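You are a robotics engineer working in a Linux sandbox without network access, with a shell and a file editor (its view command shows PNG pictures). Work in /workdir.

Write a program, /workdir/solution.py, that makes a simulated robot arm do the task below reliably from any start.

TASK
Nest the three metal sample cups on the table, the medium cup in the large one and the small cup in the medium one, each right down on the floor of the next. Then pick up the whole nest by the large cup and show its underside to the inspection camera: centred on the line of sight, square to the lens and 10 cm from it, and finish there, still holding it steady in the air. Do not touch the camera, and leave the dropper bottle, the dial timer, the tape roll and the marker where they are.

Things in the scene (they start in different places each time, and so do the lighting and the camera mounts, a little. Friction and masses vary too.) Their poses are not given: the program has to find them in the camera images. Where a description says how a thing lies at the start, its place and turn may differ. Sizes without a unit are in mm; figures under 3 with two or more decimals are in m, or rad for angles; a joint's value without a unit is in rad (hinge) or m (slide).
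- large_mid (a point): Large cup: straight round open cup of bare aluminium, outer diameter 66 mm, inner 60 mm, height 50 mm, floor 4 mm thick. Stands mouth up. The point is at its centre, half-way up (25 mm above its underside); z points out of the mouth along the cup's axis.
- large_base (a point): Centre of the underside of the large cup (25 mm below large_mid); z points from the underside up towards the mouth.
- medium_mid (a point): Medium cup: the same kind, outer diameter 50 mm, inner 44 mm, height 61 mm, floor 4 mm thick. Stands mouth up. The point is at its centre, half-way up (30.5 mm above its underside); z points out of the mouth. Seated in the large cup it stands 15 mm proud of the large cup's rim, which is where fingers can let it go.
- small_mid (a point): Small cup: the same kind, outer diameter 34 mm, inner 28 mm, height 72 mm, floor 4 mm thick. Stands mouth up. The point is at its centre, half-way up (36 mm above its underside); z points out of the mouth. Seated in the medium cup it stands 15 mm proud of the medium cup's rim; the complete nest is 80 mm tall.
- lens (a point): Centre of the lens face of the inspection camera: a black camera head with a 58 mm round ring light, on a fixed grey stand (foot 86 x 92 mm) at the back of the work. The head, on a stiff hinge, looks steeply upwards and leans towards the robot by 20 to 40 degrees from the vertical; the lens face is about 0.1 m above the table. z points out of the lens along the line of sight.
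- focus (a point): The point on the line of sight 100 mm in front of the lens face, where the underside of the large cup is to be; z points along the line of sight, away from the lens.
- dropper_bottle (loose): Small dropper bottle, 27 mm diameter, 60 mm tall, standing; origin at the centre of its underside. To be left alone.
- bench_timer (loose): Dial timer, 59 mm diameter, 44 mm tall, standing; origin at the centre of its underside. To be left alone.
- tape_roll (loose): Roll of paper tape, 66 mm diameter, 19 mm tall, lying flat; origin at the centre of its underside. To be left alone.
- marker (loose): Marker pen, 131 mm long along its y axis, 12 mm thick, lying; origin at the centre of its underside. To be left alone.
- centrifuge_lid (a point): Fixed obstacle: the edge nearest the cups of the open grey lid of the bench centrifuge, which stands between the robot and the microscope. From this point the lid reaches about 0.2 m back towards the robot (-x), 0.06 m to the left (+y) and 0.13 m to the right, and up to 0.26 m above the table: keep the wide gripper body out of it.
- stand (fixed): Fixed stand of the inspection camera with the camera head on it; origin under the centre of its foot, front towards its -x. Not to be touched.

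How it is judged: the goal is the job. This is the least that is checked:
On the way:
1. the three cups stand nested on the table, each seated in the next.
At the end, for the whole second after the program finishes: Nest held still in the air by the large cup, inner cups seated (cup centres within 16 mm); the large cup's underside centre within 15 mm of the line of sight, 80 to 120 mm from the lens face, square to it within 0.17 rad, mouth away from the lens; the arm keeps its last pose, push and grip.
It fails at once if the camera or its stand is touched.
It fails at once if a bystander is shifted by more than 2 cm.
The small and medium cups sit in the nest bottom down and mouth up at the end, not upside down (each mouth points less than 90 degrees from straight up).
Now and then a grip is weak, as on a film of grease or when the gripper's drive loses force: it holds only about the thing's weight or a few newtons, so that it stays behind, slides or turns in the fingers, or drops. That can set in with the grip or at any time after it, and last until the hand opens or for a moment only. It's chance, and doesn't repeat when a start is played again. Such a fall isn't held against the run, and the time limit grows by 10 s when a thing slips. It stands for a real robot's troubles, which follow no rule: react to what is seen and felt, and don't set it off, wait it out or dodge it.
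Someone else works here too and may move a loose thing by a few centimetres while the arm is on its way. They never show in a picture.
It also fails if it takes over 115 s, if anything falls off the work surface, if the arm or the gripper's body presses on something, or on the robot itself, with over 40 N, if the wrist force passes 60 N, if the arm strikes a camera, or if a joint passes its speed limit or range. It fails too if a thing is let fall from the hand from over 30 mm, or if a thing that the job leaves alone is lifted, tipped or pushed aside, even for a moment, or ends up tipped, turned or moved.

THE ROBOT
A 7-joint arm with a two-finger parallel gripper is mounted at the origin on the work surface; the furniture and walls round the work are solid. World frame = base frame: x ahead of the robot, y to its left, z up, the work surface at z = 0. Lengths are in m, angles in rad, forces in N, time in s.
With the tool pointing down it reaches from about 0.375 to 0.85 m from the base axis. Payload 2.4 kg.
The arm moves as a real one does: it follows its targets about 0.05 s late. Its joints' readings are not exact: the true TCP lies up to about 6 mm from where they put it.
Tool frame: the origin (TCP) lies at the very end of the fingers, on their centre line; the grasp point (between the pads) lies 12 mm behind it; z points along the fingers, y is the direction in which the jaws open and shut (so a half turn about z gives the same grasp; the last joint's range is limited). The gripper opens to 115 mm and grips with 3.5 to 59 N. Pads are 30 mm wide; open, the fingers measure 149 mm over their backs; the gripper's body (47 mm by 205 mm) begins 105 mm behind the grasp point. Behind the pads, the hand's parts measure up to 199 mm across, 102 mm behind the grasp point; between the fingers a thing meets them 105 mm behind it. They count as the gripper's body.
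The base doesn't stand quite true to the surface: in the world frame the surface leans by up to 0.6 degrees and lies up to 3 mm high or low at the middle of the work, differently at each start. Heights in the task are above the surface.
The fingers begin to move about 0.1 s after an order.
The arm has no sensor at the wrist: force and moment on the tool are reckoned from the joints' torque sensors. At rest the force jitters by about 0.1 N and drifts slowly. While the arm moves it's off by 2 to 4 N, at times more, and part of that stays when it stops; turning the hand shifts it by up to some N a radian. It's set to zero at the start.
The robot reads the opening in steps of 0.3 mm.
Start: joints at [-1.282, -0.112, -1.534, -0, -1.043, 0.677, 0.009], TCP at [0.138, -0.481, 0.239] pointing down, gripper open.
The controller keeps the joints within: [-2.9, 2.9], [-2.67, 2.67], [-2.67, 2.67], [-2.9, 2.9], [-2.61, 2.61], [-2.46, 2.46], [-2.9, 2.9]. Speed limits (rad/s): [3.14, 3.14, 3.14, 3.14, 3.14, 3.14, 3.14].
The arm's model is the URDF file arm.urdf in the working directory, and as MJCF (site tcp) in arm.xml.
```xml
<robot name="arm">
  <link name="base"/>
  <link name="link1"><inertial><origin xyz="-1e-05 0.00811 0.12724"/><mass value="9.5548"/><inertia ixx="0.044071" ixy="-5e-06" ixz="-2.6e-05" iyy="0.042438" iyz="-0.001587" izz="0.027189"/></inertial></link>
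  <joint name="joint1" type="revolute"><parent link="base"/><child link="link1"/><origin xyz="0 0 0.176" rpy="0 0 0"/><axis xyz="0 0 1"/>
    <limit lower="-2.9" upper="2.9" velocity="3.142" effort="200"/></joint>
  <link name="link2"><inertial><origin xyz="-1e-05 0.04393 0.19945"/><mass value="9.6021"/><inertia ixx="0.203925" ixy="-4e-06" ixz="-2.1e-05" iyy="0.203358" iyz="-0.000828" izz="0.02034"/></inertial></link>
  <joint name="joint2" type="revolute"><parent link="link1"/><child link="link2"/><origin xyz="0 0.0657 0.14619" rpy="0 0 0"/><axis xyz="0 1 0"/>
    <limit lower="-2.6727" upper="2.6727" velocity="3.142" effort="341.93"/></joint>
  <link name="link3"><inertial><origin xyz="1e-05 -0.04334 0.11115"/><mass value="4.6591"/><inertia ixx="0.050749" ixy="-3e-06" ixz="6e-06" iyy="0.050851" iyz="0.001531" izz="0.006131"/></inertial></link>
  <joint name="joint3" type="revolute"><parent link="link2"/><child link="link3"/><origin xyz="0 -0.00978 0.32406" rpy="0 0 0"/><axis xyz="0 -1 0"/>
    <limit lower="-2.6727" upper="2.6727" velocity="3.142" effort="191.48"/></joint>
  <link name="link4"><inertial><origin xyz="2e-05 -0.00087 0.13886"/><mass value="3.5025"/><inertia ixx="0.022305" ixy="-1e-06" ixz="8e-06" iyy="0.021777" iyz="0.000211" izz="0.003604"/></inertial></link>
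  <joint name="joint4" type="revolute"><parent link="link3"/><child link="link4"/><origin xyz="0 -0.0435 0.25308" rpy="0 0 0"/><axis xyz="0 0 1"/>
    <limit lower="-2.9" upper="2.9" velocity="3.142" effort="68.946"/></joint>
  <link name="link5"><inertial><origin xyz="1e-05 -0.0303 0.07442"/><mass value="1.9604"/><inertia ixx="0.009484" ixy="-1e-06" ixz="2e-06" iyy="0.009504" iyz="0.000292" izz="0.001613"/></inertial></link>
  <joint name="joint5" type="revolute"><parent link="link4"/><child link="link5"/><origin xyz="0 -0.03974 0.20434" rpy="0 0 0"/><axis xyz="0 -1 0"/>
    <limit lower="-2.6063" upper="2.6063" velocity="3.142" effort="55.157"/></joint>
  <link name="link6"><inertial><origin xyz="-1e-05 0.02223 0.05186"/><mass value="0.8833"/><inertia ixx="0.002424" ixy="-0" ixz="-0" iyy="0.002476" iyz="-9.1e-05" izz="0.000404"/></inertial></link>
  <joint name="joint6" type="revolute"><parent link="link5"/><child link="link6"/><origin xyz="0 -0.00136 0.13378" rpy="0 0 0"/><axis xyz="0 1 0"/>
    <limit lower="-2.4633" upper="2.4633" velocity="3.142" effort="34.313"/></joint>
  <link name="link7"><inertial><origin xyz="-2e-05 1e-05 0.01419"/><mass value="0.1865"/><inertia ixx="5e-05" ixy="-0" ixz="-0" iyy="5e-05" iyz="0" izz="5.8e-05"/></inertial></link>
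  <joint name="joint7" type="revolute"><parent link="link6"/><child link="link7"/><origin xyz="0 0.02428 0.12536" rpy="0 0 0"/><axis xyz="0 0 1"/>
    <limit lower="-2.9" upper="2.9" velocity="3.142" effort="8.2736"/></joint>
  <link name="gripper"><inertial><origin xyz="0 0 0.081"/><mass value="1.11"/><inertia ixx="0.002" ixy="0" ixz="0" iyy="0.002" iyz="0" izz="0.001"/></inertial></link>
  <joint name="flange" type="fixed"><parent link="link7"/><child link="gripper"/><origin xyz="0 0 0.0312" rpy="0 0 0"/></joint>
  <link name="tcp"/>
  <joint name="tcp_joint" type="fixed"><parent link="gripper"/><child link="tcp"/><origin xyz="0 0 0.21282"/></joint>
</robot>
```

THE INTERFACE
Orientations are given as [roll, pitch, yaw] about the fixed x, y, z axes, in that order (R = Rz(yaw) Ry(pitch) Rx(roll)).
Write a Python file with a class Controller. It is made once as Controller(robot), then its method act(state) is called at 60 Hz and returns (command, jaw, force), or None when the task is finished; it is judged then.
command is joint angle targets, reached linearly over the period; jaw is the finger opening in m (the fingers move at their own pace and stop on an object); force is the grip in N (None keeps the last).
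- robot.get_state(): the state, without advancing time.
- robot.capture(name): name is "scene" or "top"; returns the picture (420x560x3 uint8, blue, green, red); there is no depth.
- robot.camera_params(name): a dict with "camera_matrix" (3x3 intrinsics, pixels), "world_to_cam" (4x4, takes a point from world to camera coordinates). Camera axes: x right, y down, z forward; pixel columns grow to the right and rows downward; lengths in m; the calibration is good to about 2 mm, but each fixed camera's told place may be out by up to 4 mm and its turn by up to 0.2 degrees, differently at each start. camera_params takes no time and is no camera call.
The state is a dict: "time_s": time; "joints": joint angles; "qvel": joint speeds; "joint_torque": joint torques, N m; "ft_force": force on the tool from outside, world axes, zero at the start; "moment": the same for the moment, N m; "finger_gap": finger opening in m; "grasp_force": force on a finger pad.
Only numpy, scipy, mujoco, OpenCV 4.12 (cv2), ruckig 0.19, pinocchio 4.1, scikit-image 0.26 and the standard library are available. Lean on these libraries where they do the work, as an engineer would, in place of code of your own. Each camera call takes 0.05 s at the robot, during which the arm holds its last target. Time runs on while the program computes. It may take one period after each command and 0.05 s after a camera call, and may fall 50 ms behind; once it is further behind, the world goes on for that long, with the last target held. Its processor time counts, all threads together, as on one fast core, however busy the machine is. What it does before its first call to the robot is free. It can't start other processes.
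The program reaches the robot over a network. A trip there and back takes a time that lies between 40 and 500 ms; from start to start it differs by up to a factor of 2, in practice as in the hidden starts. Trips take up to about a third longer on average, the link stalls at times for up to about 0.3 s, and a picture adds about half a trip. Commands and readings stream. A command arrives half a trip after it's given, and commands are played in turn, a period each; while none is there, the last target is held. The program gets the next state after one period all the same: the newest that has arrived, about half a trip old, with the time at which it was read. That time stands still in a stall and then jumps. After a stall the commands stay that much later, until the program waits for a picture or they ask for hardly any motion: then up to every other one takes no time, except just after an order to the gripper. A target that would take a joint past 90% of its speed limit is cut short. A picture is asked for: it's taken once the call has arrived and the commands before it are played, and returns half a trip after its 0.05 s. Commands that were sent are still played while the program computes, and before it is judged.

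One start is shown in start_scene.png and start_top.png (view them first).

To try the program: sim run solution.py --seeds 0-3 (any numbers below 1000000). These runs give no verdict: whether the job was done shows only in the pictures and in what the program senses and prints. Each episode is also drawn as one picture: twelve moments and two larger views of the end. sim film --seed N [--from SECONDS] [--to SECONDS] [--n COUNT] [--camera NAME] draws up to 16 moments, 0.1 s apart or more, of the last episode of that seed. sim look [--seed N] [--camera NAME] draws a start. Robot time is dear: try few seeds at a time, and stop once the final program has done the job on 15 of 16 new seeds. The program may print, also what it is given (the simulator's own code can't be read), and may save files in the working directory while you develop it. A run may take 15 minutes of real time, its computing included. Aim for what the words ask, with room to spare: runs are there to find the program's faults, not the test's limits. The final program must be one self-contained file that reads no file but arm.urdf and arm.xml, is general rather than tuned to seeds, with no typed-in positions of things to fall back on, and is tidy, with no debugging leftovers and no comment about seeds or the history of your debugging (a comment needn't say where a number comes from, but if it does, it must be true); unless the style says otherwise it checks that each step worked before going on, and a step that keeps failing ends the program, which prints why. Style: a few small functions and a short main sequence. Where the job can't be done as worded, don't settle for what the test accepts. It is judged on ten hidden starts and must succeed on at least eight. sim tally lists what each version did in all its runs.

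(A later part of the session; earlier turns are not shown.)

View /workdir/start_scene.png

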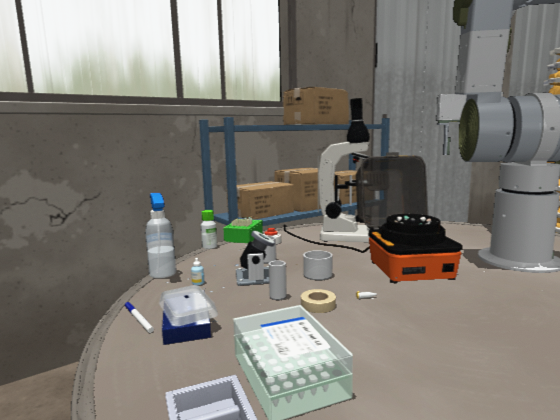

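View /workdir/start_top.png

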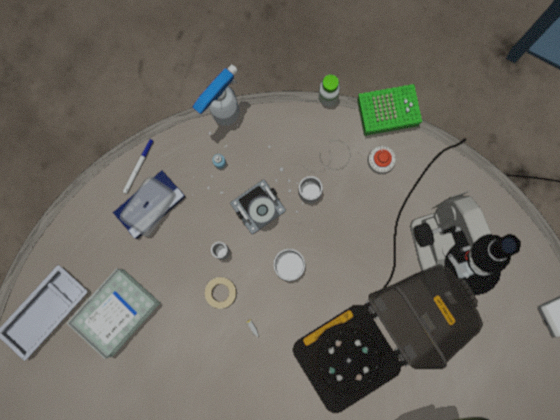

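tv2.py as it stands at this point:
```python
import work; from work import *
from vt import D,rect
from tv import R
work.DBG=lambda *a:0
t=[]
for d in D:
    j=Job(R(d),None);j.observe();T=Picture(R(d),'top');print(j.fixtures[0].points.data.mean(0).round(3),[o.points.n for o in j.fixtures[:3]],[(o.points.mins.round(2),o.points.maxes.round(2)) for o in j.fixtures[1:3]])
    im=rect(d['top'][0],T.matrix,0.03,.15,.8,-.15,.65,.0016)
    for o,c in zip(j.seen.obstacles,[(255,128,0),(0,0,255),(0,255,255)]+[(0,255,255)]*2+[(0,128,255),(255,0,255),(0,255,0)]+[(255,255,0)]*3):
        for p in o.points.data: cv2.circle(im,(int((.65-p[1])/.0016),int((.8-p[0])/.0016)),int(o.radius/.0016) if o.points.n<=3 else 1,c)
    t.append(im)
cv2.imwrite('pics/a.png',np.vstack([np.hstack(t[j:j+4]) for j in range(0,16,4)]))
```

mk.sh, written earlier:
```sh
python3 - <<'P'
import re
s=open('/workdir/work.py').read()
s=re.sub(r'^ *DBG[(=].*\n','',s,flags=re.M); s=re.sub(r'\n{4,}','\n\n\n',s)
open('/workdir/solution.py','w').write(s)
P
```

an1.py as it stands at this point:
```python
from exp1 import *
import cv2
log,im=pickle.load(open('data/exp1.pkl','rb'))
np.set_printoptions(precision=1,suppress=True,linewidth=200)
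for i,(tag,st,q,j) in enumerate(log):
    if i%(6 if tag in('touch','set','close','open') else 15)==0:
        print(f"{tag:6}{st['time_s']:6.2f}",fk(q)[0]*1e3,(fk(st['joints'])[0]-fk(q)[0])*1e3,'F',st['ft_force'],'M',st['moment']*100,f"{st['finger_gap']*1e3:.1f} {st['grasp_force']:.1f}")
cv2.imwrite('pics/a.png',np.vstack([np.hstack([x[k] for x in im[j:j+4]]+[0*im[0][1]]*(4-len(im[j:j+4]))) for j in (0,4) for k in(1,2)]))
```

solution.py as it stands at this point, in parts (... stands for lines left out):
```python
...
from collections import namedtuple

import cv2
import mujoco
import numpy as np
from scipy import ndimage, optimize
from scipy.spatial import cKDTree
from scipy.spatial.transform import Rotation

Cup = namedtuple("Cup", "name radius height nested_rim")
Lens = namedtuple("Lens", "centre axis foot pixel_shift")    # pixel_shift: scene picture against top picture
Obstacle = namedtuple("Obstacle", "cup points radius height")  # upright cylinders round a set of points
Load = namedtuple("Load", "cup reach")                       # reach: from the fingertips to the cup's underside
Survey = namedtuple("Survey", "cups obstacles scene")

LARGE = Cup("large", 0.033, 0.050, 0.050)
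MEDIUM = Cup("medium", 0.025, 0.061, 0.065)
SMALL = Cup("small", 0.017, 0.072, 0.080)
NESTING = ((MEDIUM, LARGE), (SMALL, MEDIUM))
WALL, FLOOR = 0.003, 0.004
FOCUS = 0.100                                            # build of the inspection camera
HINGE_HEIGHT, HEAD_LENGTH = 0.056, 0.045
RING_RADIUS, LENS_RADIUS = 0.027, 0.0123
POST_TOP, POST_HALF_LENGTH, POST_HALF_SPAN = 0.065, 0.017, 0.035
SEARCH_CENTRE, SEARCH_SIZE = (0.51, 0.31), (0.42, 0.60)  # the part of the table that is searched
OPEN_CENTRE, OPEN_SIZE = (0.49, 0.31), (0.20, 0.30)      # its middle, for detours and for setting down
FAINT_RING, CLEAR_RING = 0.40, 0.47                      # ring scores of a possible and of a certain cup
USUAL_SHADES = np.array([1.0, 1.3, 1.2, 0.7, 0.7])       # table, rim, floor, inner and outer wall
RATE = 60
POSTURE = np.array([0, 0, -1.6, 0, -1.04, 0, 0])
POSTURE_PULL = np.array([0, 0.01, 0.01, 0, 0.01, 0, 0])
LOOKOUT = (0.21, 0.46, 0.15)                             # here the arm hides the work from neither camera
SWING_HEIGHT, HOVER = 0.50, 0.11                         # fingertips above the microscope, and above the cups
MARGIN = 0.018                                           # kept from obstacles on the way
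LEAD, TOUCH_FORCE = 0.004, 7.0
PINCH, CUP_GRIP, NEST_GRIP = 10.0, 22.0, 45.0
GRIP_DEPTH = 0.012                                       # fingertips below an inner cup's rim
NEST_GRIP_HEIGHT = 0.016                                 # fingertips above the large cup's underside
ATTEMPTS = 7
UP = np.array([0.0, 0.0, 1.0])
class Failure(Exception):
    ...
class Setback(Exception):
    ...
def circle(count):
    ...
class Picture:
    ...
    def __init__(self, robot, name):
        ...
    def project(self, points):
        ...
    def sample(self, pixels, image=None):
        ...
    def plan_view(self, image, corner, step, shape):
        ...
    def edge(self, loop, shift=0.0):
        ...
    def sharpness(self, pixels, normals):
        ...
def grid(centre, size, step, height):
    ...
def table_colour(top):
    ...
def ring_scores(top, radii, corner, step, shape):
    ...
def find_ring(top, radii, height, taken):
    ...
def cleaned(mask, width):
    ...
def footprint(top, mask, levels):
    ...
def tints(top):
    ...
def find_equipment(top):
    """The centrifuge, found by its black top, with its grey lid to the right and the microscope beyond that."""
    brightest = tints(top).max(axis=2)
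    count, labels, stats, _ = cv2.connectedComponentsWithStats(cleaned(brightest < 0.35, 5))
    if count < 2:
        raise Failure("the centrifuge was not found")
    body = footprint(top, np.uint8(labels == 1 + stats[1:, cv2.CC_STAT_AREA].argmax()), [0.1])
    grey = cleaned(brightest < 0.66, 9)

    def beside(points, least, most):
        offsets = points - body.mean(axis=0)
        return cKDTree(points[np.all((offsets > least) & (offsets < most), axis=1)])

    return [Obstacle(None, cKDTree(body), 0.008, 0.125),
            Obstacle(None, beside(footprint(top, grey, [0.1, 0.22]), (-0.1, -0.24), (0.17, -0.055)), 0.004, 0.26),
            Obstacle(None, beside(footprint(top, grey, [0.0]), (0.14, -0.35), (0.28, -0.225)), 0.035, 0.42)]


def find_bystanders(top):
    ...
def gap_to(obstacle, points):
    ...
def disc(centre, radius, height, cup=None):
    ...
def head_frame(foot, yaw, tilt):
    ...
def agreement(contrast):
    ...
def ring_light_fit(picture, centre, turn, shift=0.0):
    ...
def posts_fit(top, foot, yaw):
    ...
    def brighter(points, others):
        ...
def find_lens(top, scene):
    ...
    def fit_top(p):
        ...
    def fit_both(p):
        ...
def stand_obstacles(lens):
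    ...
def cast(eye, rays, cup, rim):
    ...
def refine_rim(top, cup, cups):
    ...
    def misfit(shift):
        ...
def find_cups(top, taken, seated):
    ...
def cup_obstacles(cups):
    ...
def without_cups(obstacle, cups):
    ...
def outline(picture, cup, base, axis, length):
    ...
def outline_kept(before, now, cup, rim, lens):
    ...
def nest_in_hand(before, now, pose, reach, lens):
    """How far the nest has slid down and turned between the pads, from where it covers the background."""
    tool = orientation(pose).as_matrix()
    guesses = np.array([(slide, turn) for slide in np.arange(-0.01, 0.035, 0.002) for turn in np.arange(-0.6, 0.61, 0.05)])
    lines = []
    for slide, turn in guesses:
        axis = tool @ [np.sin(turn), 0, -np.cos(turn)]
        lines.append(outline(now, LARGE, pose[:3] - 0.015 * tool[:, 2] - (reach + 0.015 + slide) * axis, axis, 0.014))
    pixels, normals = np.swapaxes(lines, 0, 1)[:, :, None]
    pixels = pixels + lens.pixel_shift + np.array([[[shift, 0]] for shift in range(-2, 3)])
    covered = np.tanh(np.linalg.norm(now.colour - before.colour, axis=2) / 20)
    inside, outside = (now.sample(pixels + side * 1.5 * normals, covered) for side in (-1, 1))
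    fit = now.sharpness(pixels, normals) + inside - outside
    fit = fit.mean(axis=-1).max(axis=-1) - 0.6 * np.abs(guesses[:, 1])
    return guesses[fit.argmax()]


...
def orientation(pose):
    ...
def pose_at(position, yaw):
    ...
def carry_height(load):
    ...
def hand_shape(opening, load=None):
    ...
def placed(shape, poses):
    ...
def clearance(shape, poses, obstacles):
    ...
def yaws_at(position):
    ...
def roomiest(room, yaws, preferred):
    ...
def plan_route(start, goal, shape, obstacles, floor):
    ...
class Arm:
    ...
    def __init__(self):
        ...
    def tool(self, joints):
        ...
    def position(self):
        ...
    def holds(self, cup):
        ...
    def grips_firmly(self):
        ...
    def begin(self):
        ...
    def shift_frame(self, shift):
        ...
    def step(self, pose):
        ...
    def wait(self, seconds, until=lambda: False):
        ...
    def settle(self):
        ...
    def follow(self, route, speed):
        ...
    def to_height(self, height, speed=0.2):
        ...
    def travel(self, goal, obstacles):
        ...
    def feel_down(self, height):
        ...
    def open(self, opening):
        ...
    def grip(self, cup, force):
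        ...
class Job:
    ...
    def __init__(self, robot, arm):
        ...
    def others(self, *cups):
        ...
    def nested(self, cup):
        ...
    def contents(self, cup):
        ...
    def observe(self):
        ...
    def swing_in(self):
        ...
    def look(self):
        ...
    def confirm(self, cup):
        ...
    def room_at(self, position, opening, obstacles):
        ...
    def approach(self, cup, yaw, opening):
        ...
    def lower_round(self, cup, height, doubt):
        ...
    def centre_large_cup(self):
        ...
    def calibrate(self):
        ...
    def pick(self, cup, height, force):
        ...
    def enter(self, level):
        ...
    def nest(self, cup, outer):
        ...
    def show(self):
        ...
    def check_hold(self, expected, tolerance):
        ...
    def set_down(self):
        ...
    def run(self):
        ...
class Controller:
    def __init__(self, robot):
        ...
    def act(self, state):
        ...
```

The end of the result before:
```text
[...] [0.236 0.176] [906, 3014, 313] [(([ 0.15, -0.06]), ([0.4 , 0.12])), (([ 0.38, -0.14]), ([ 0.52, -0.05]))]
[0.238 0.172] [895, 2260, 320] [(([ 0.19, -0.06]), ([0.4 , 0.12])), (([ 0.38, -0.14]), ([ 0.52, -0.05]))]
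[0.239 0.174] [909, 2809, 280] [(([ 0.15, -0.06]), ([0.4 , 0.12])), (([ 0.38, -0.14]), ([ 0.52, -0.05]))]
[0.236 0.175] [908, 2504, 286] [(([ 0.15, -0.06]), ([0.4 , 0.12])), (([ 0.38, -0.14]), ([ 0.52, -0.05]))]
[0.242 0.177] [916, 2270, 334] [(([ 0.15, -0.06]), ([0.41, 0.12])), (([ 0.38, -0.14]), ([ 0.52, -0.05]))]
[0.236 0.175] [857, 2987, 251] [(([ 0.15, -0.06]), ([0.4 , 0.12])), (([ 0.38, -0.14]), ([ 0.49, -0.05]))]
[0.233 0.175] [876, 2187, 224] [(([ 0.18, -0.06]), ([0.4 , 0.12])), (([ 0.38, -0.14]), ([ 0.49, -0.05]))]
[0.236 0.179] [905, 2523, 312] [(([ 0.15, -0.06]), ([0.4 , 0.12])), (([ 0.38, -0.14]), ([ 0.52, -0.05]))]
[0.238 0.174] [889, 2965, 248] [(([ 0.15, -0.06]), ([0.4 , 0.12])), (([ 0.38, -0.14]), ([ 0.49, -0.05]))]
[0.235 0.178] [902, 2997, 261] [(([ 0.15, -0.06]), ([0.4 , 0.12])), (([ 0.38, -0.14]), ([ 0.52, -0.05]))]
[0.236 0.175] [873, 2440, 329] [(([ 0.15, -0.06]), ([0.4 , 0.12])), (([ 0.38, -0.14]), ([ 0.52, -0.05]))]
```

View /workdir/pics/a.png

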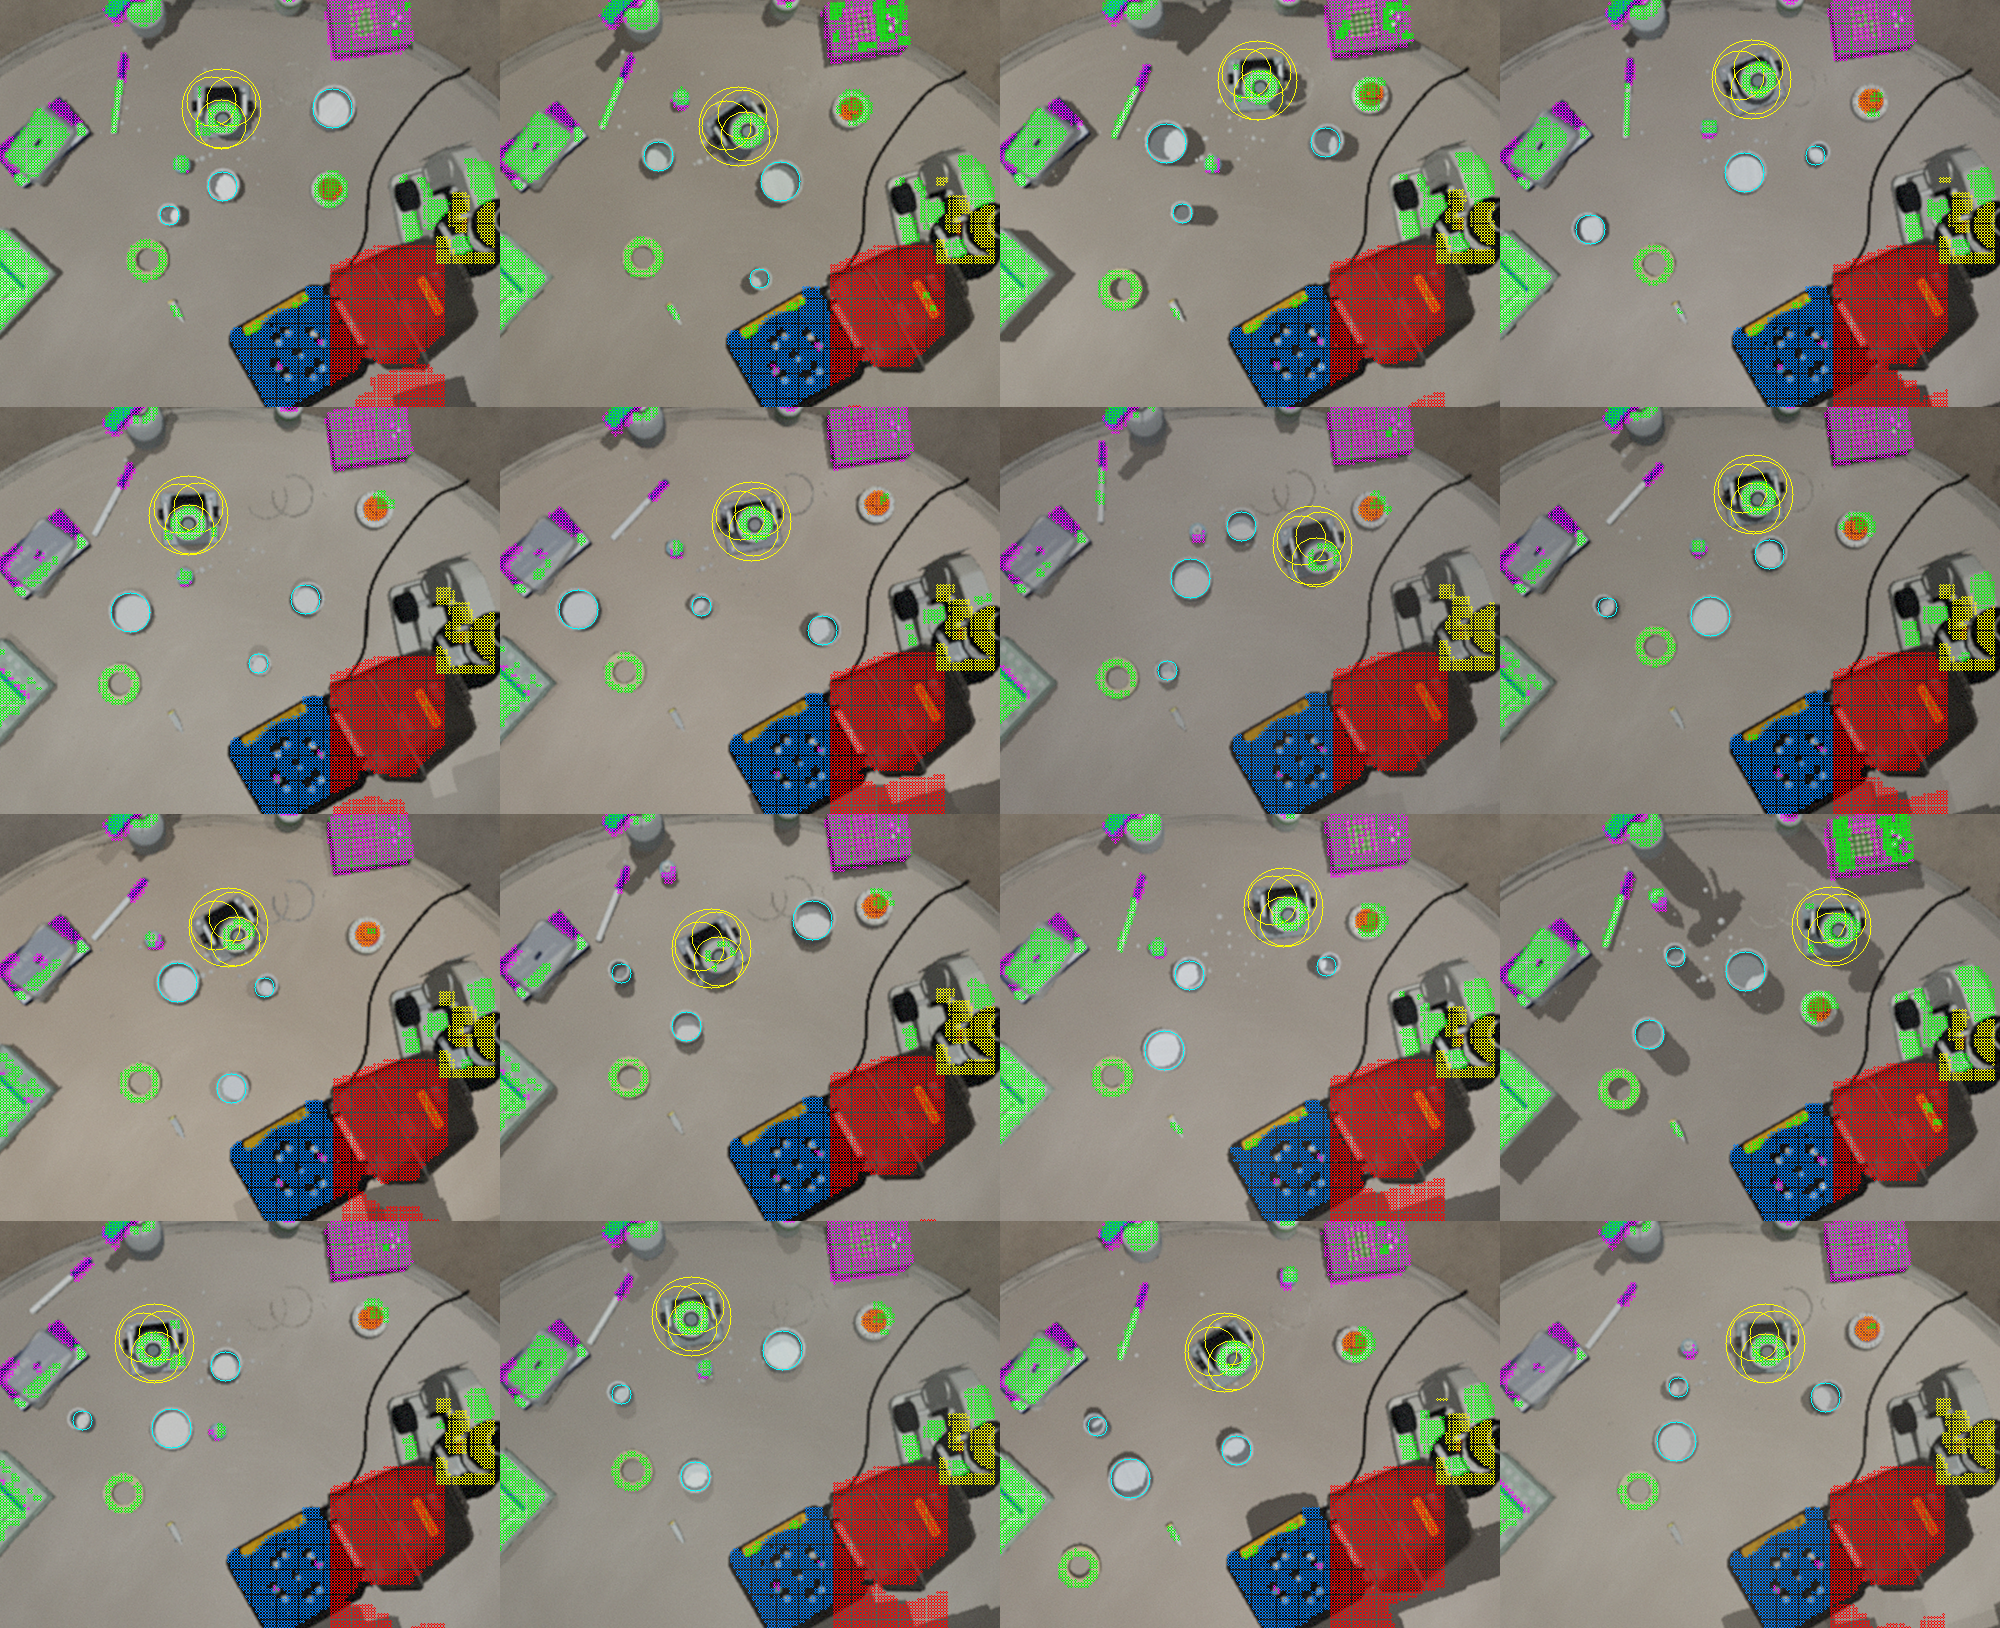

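```bash
cd /workdir; python3 - <<'E'
s=open('/workdir/work.py').read()
def rep(a,b):
    global s
    assert s.count(a)==1,a
    s=s.replace(a,b)
rep('np.uint8(labels == 1 + stats[1:, cv2.CC_STAT_AREA].argmax())','np.uint8(convex_hull_image(labels == 1 + stats[1:, cv2.CC_STAT_AREA].argmax()))')
rep('import Rotation\n','import Rotation\nfrom skimage.morphology import convex_hull_image\n')
rep('(0.17, -0.055)','(0.175, -0.055)')
rep('''np.array([(slide, turn) for slide in np.arange(-0.01, 0.035, 0.002) for turn in np.arange(-0.6, 0.61, 0.05)])''','''np.array([(slide, turn) for slide in np.arange(-0.01, 0.035, 0.002)
                        for turn in np.arange(-0.6, 0.61, 0.05)])''')
open('/workdir/work.py','w').write(s)
E
bash mk.sh; python3 tv2.py | sed 's/array//g' | head -4; sed -n '300,470p' solution.py; sim run solution.py --seeds 100-103
```

```text
[0.245 0.177] [1082, 2763, 221] [(([ 0.15, -0.06]), ([0.42, 0.12])), (([ 0.38, -0.14]), ([ 0.49, -0.05]))]
[0.242 0.18 ] [1078, 2271, 247] [(([ 0.15, -0.05]), ([0.42, 0.13])), (([ 0.38, -0.14]), ([ 0.52, -0.04]))]
[0.245 0.178] [1069, 2333, 226] [(([ 0.15, -0.06]), ([0.42, 0.12])), (([ 0.39, -0.14]), ([ 0.5 , -0.05]))]
[0.242 0.172] [1078, 2943, 245] [(([ 0.15, -0.06]), ([0.42, 0.12])), (([ 0.38, -0.14]), ([ 0.52, -0.05]))]
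    """The rim centre of each upright cup.

    A cup that stands nowhere on its own is in the next one if it was felt to be `seated` there or is seen there.
    """
    cups = {}
    for cup, outer in ((LARGE, None), *NESTING):
        radii = cup.radius + np.array([-0.0055, -WALL / 2, 0.0025])
        spot, score = find_ring(top, radii, cup.height, taken + cup_obstacles(cups))
        if score < CLEAR_RING and outer in cups:
            rim, misfit = refine_rim(top, cup, {**cups, cup: cups[outer] + (cup.nested_rim - outer.nested_rim) * UP})
            if cup in seated or misfit < 0.8:
                cups[cup] = rim
                for each in cups:
                    cups[each], _ = refine_rim(top, each, cups)
        if cup not in cups and score > FAINT_RING:
            cups[cup], _ = refine_rim(top, cup, {cup: np.r_[spot, cup.height]})
        if cup not in cups:
            raise Failure(f"the {cup.name} cup is not to be seen standing upright")
    return cups


def cup_obstacles(cups):
    return [disc(rim[:2], cup.radius, rim[2], cup) for cup, rim in cups.items()]


def without_cups(obstacle, cups):
    points = obstacle.points.data
    for known in cup_obstacles(cups):
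        points = points[gap_to(known, points) > 0.012]
    return obstacle._replace(points=cKDTree(points))


def outline(picture, cup, base, axis, length):
    """Pixels and outward normals along the near half of a cup's underside and `length` up both its sides."""
    side = np.cross(axis, picture.eye - base)
    side *= cup.radius / np.linalg.norm(side)
    angles = np.linspace(0.2, np.pi - 0.2, 20)[:, None]
    wall = base + np.arange(0.002, length, 0.004)[:, None] * axis
    lines = [wall[::-1] + side, base + np.cos(angles) * side + np.sin(angles) * np.cross(side, axis), wall - side]
    lines = [picture.project(line) for line in lines]
    along = np.vstack([np.gradient(line, axis=0) for line in lines])
    return np.vstack(lines), along[:, ::-1] * [1, -1] / np.linalg.norm(along, axis=1, keepdims=True)


def outline_kept(before, now, cup, rim, lens):
    """The share of a standing cup's outline in one scene picture that is still there in a later one."""
    pixels, normals = outline(now, cup, rim - cup.height * UP, UP, cup.height)
    pixels = pixels + lens.pixel_shift + grid((0, 0), (4, 6), 0.5, 0)[2].reshape(-1, 1, 2)
    old = before.sharpness(pixels, normals)
    best = old.mean(axis=1).argmax()
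    return np.minimum(now.sharpness(pixels[best], normals), old[best]) @ old[best] / (old[best] @ old[best])


def nest_in_hand(before, now, pose, reach, lens):
    """How far the nest has slid down and turned between the pads, from where it covers the background."""
    tool = orientation(pose).as_matrix()
    guesses = np.array([(slide, turn) for slide in np.arange(-0.01, 0.035, 0.002)
                        for turn in np.arange(-0.6, 0.61, 0.05)])
    lines = []
    for slide, turn in guesses:
        axis = tool @ [np.sin(turn), 0, -np.cos(turn)]
        lines.append(outline(now, LARGE, pose[:3] - 0.015 * tool[:, 2] - (reach + 0.015 + slide) * axis, axis, 0.014))
    pixels, normals = np.swapaxes(lines, 0, 1)[:, :, None]
    pixels = pixels + lens.pixel_shift + np.array([[[shift, 0]] for shift in range(-2, 3)])
    covered = np.tanh(np.linalg.norm(now.colour - before.colour, axis=2) / 20)
    inside, outside = (now.sample(pixels + side * 1.5 * normals, covered) for side in (-1, 1))
    fit = now.sharpness(pixels, normals) + inside - outside
    fit = fit.mean(axis=-1).max(axis=-1) - 0.6 * np.abs(guesses[:, 1])
    return guesses[fit.argmax()]


# ---------------------------------------------------------------- planning

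def orientation(pose):
    """Tool rotation of a pose, or of an array of poses."""
    lean = Rotation.from_rotvec(pose[..., [4, 5, 3]] * [1, 1, 0])
    return lean * Rotation.from_rotvec(pose[..., 3:4] * UP) * Rotation.from_rotvec([0, np.pi, 0])


def pose_at(position, yaw):
    return np.r_[position, yaw, 0.0, 0.0]


def carry_height(load):
    """So high that a cup that slides down leaves the fingers before it can drag on the table."""
    return load.cup.height - load.reach + 0.010


def hand_shape(opening, load=None):
    """Lowest points of the gripper's body, its fingers and the cup it holds, in the tool frame."""
    body = [(x, y, -0.114) for x in (-0.0235, 0.0235) for y in np.linspace(-0.1025, 0.1025, 9)]
    tips = [(x, side * (opening / 2 + y), 0) for x in (-0.015, 0.015) for y in (0, 0.017) for side in (-1, 1)]
    held = [] if load is None else list(load.cup.radius * circle(10) + load.reach * UP)
    return np.array(body + tips + held)


def placed(shape, poses):
    return shape @ orientation(poses).inv().as_matrix() + poses[:, None, :3]


def clearance(shape, poses, obstacles):
    """For each pose, the room between the hand and the nearest obstacle, counted up to 4 cm."""
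    points = placed(shape, poses)
    room = [np.maximum(gap_to(thing, points), points[..., 2] - thing.height) for thing in obstacles]
    return np.minimum(np.min(room, axis=(0, 2)), 0.04)


def yaws_at(position):
    """The turns of the hand that the last joint allows with room to spare."""
    return np.arctan2(position[1], position[0]) + np.radians(np.arange(-120, 121, 5))


def roomiest(room, yaws, preferred):
    """Index of the yaw with the most room, leaning a little towards the preferred one."""
    return np.argmax(ndimage.minimum_filter1d(room, 3) - 0.003 * np.abs(yaws - preferred))


def plan_route(start, goal, shape, obstacles, floor):
    """The lowest short route that clears everything, so that a cup that slips has little way to fall."""
    share = np.linspace(0, 1, 30)[:, None]
    middle = (start[:2] + goal[:2]) / 2
    detours = grid(OPEN_CENTRE, OPEN_SIZE, 0.05, 0)[2].reshape(-1, 2)
    span = np.linalg.norm(goal[:2] - start[:2])
    routes = []
    for via in [middle] + [via for via in detours if np.linalg.norm(via - middle) < 0.6 * span]:
        route = start + share * (goal - start)
        route[:, :2] += 4 * share * (1 - share) * (via - middle)
        route[:, 2] = 0
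        points = placed(shape, route)
        below = np.max([(gap_to(thing, points) < MARGIN) * (thing.height + MARGIN) for thing in obstacles], axis=0)
        needed = np.max(np.maximum(below, floor) - points[..., 2], axis=1)
        needed[[0, -1]] = np.maximum(needed[[0, -1]], [start[2], goal[2]])
        needed = ndimage.maximum_filter1d(needed, 3)
        way = np.r_[0, np.cumsum(np.linalg.norm(np.diff(route[:, :2], axis=0), axis=1))]
        route[:, 2] = np.max(needed - 1.5 * np.abs(way - way[:, None]), axis=1)
        routes.append((way[-1] * (0.04 + route[:, 2].mean() - floor), route))
    return np.vstack([min(routes, key=lambda item: item[0])[1], goal])


# ---------------------------------------------------------------- moving

class Arm:
    """Keeps the commanded pose and grip, and turns them into joint targets."""

    def __init__(self):
        self.model = mujoco.MjModel.from_xml_path("arm.xml")
        self.data = mujoco.MjData(self.model)
        self.state = self.joints = self.pose = self.load = None
        self.offset, self.carrying = np.zeros(3), False
        self.jaw, self.force = 0.115, CUP_GRIP

    def tool(self, joints):
        self.data.qpos[:] = joints
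        mujoco.mj_kinematics(self.model, self.data)
        return self.data.site_xpos[0] - self.offset, self.data.site_xmat[0].reshape(3, 3).copy()

    def position(self):
        return self.tool(self.state["joints"])[0]

    def holds(self, cup):
        return abs(self.state["finger_gap"] - 2 * cup.radius) < 0.005

    def grips_firmly(self):
        return self.state["grasp_force"] > 0.6 * self.force

    def begin(self):
        self.joints = np.array(self.state["joints"])
        position, turn = self.tool(self.joints)
        self.pose = pose_at(position, np.arctan2(-turn[1, 0], -turn[0, 0]))

    def shift_frame(self, shift):
seed 100: ran (65.83 s, 1.62 s of it while the program computed)
  peaks (forces smoothed over 0.04 s; joint_speed as a share of its limit): {'wrist_N': 11.23, 'joint_speed': 0.6}
  printed:
    The grip on the large cup is weak: gripping again.
    Done: the nest's underside is seen 100 mm from the lens.
seed 101: ran (65.44 s, 1.62 s of it while the program computed)
  peaks (forces smoothed over 0.04 s; joint_speed as a share of its limit): {'wrist_N': 20.1, 'joint_speed': 0.6}
  printed:
    Done: the nest's underside is seen 100 mm from the lens.
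seed 102: ran (65.23 s, 1.62 s of it while the program computed)
  peaks (forces smoothed over 0.04 s; joint_speed as a share of its limit): {'wrist_N': 17.44, 'joint_speed': 0.6}; upsets: ['medium was moved 26 mm at 5.7 s']
  printed:
    Done: the nest's underside is seen 100 mm from the lens.
seed 103: ran (71.56 s, 1.61 s of it while the program computed)
  peaks (forces smoothed over 0.04 s; joint_speed as a share of its limit): {'wrist_N': 15.93, 'joint_speed': 0.61}; upsets: ['medium was moved 18 mm at 6.0 s']
  printed:
    Done: the nest's underside is seen 102 mm from the lens.
seed 100 drawn, picture: /workdir/pics/film_43_100.png
seed 101 drawn, picture: /workdir/pics/film_43_101.png
seed 102 drawn, picture: /workdir/pics/film_43_102.png
seed 103 drawn, picture: /workdir/pics/film_43_103.png
4 run
```

```bash
cd /workdir; sim run solution.py --seeds 104-109 | grep -v drawn; cat > ends.py <<'E'
import cv2,glob,sys,numpy as np,os
t=[]
for s in range(int(sys.argv[1]),int(sys.argv[2])+1):
    f=max(glob.glob(f'pics/film_*_{s}.png'),key=os.path.getmtime);im=cv2.imread(f)
    a=im[675+90:675+360,150:480];b=cv2.resize(im[675+120:675+345,760:1035],(330,270),interpolation=2);c=cv2.resize(im[70:180,60:230],(330,270),interpolation=2)
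    x=np.hstack([c,a,b]);cv2.putText(x,str(s),(5,20),0,.7,(0,255,255),2);t.append(x)
if len(t)%2:t.append(0*t[0])
cv2.imwrite('pics/a.png',np.vstack([np.hstack(t[j:j+2]) for j in range(0,len(t),2)]))
E
python3 ends.py 100 109
```

View /workdir/pics/a.png

```text
seed 104: ran (79.78 s, 2.13 s of it while the program computed)
  peaks (forces smoothed over 0.04 s; joint_speed as a share of its limit): {'wrist_N': 17.97, 'joint_speed': 0.6}
  printed:
    Setback at 59 s: the nest has slid or turned in the fingers.
    Done: the nest's underside is seen 100 mm from the lens.
seed 105: ran (68.2 s, 1.64 s of it while the program computed)
  peaks (forces smoothed over 0.04 s; joint_speed as a share of its limit): {'wrist_N': 19.36, 'joint_speed': 0.6}; upsets: ['medium was moved 29 mm at 5.9 s']
  printed:
    Done: the nest's underside is seen 100 mm from the lens.
seed 106: ran (73.15 s, 1.65 s of it while the program computed)
  peaks (forces smoothed over 0.04 s; joint_speed as a share of its limit): {'wrist_N': 13.01, 'joint_speed': 0.6}
  printed:
    Done: the nest's underside is seen 98 mm from the lens.
seed 107: ran (81.68 s, 2.03 s of it while the program computed)
  peaks (forces smoothed over 0.04 s; joint_speed as a share of its limit): {'wrist_N': 20.33, 'joint_speed': 0.6}
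  printed:
    Setback at 32 s: the grip on the medium cup has gone weak.
    Done: the nest's underside is seen 100 mm from the lens.
seed 108: ran (73.3 s, 1.64 s of it while the program computed)
  peaks (forces smoothed over 0.04 s; joint_speed as a share of its limit): {'wrist_N': 13.38, 'joint_speed': 0.6}; upsets: ['medium was moved 27 mm at 5.9 s']
  printed:
    Done: the nest's underside is seen 100 mm from the lens.
seed 109: ran (71.05 s, 1.48 s of it while the program computed)
  peaks (forces smoothed over 0.04 s; joint_speed as a share of its limit): {'wrist_N': 18.41, 'joint_speed': 0.6}
  printed:
    Done: the nest's underside is seen 100 mm from the lens.
6 run
```

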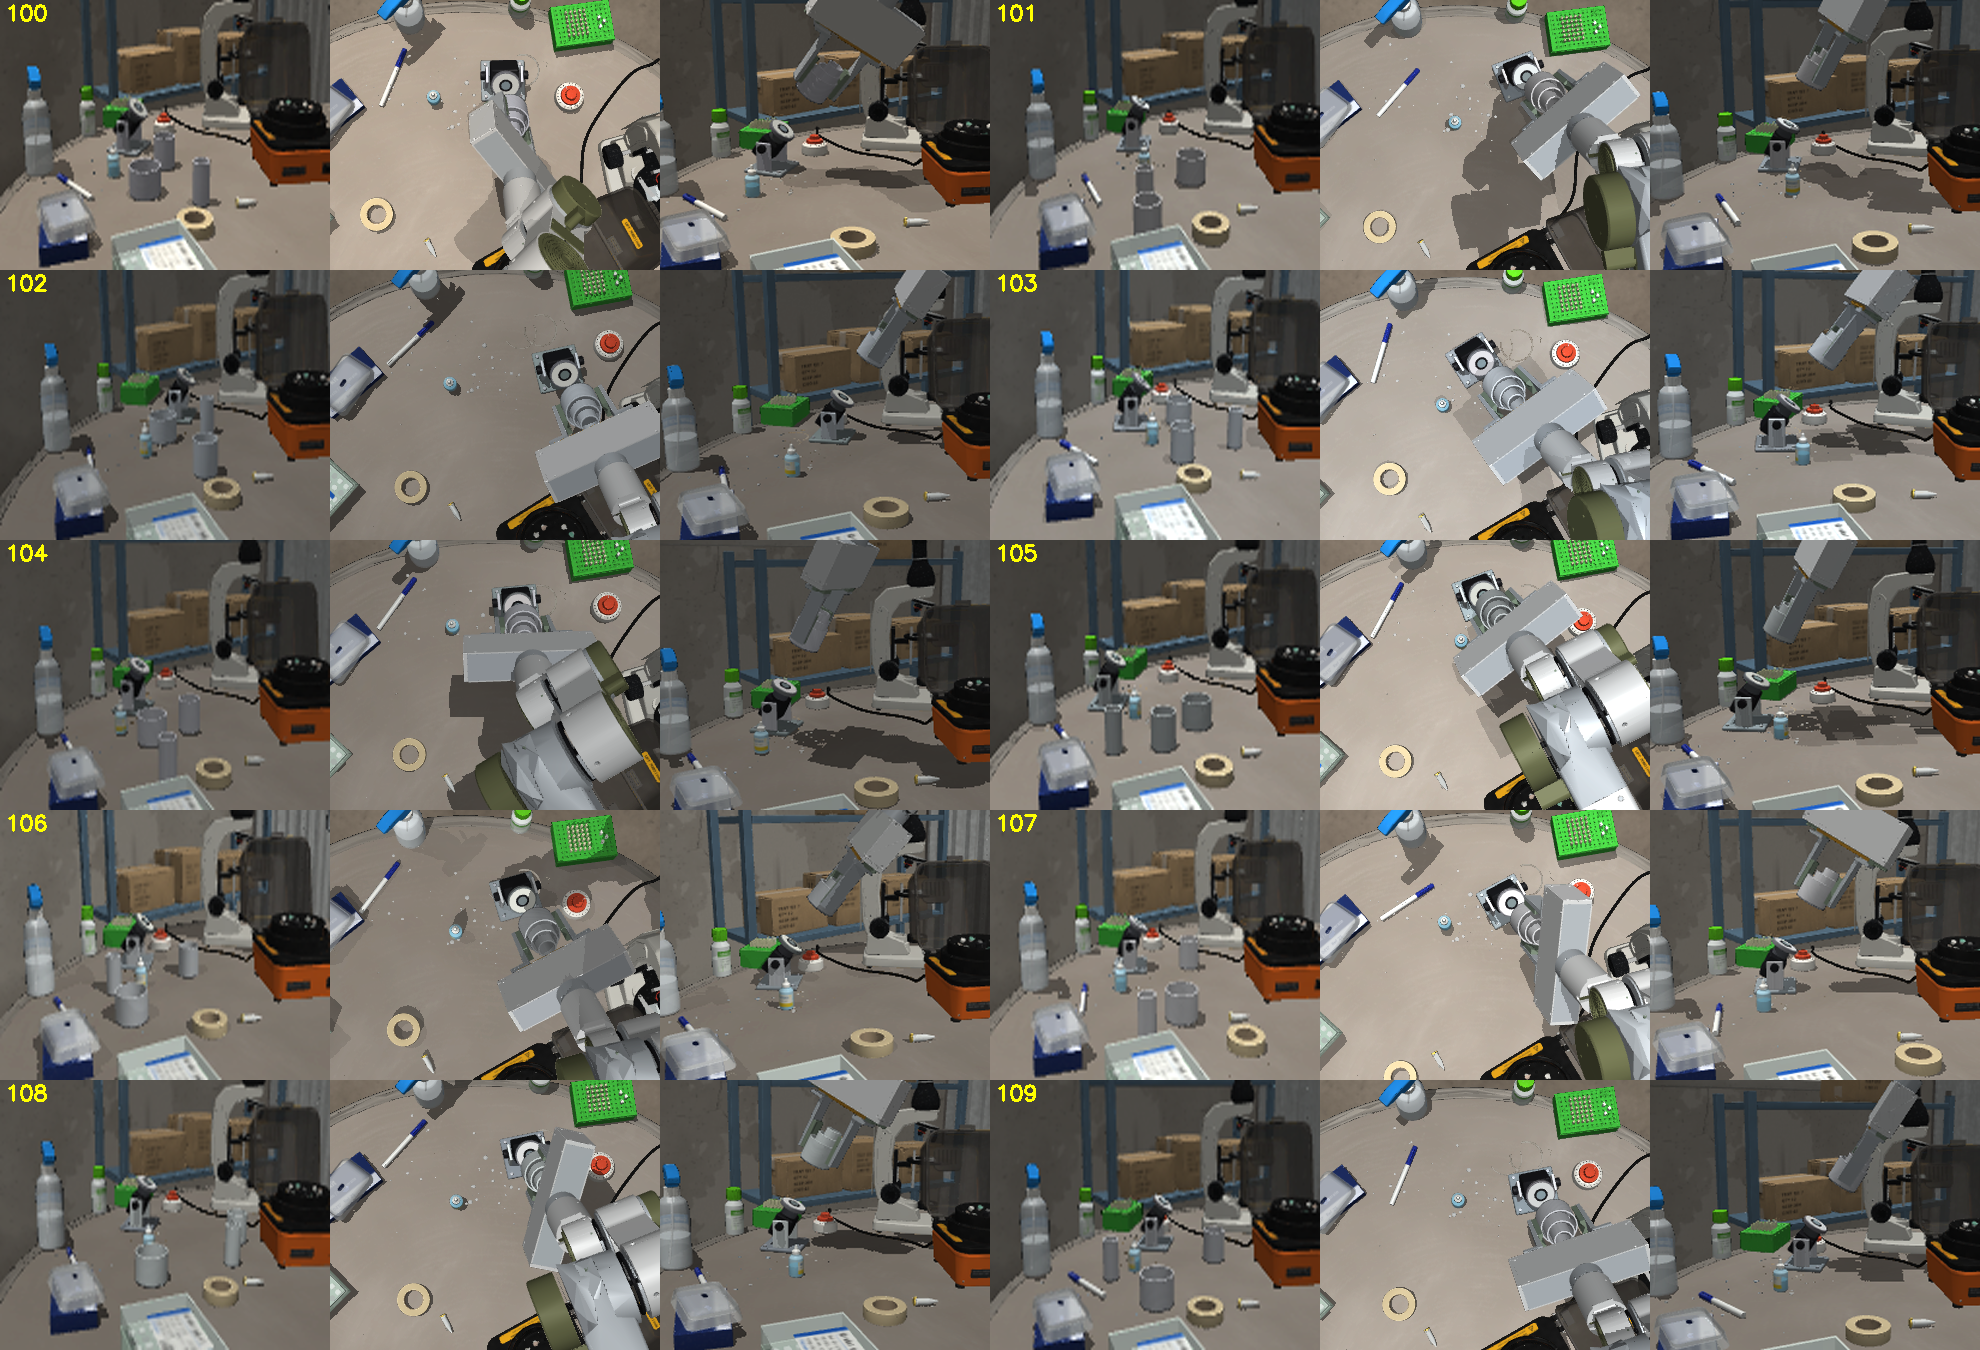

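```bash
cd /workdir; sim film --seed 104 --from 53.5 --to 59 --n 6 --camera scene; sim run solution.py --seeds 110-115 | grep -v drawn; python3 ends.py 110 115; ls -t pics | grep 104
```

View /workdir/pics/a.png

```text
picture: /workdir/pics/part_0_104.png
seed 110: ran (61.88 s, 1.55 s of it while the program computed)
  peaks (forces smoothed over 0.04 s; joint_speed as a share of its limit): {'wrist_N': 25.11, 'joint_speed': 0.6}
  printed:
    Done: the nest's underside is seen 100 mm from the lens.
seed 111: ran (91.82 s, 2.06 s of it while the program computed)
  peaks (forces smoothed over 0.04 s; joint_speed as a share of its limit): {'wrist_N': 17.4, 'joint_speed': 0.6}
  printed:
    Setback at 66 s: the nest has slid or turned in the fingers.
    The grip on the large cup is weak: gripping again.
    Done: the nest's underside is seen 104 mm from the lens.
seed 112: ran (69.04 s, 1.75 s of it while the program computed)
  peaks (forces smoothed over 0.04 s; joint_speed as a share of its limit): {'wrist_N': 16.01, 'joint_speed': 0.6}
  printed:
    Done: the nest's underside is seen 100 mm from the lens.
seed 113: ran (61.03 s, 1.62 s of it while the program computed)
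  peaks (forces smoothed over 0.04 s; joint_speed as a share of its limit): {'wrist_N': 17.43, 'joint_speed': 0.62}
  printed:
    Done: the nest's underside is seen 98 mm from the lens.
seed 114: ran (62.15 s, 1.66 s of it while the program computed)
  peaks (forces smoothed over 0.04 s; joint_speed as a share of its limit): {'wrist_N': 16.27, 'joint_speed': 0.6}
  printed:
    Done: the nest's underside is seen 98 mm from the lens.
seed 115: ran (71.38 s, 1.6 s of it while the program computed)
  peaks (forces smoothed over 0.04 s; joint_speed as a share of its limit): {'wrist_N': 16.97, 'joint_speed': 0.61}
  printed:
    Done: the nest's underside is seen 100 mm from the lens.
6 run
part_0_104.png
film_49_104.png
```

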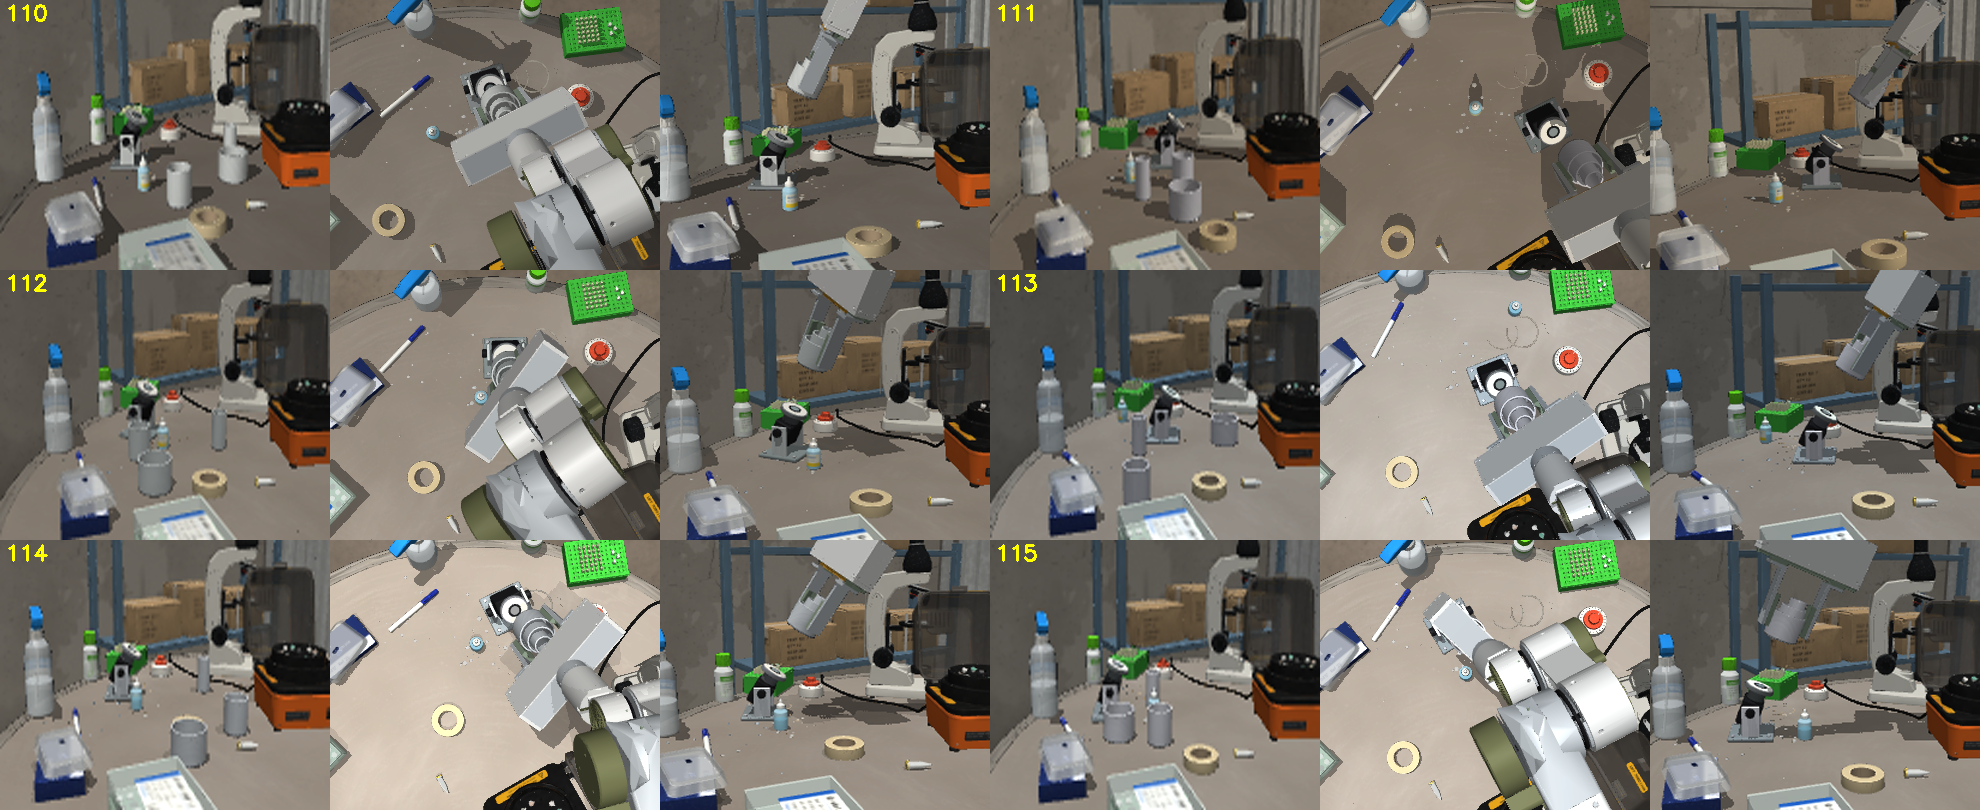

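```bash
cd /workdir; sim film --seed 111 --from 61 --to 66 --n 6 --camera scene; python3 - <<'E'
import cv2,glob,numpy as np
for s in(104,111):
    im=cv2.imread(glob.glob(f'/workdir/pics/part_*_{s}.png')[0]);print(im.shape)
E
```

View /workdir/pics/part_0_104.png

```text
picture: /workdir/pics/part_1_111.png
(600, 1200, 3)
(600, 1200, 3)
```

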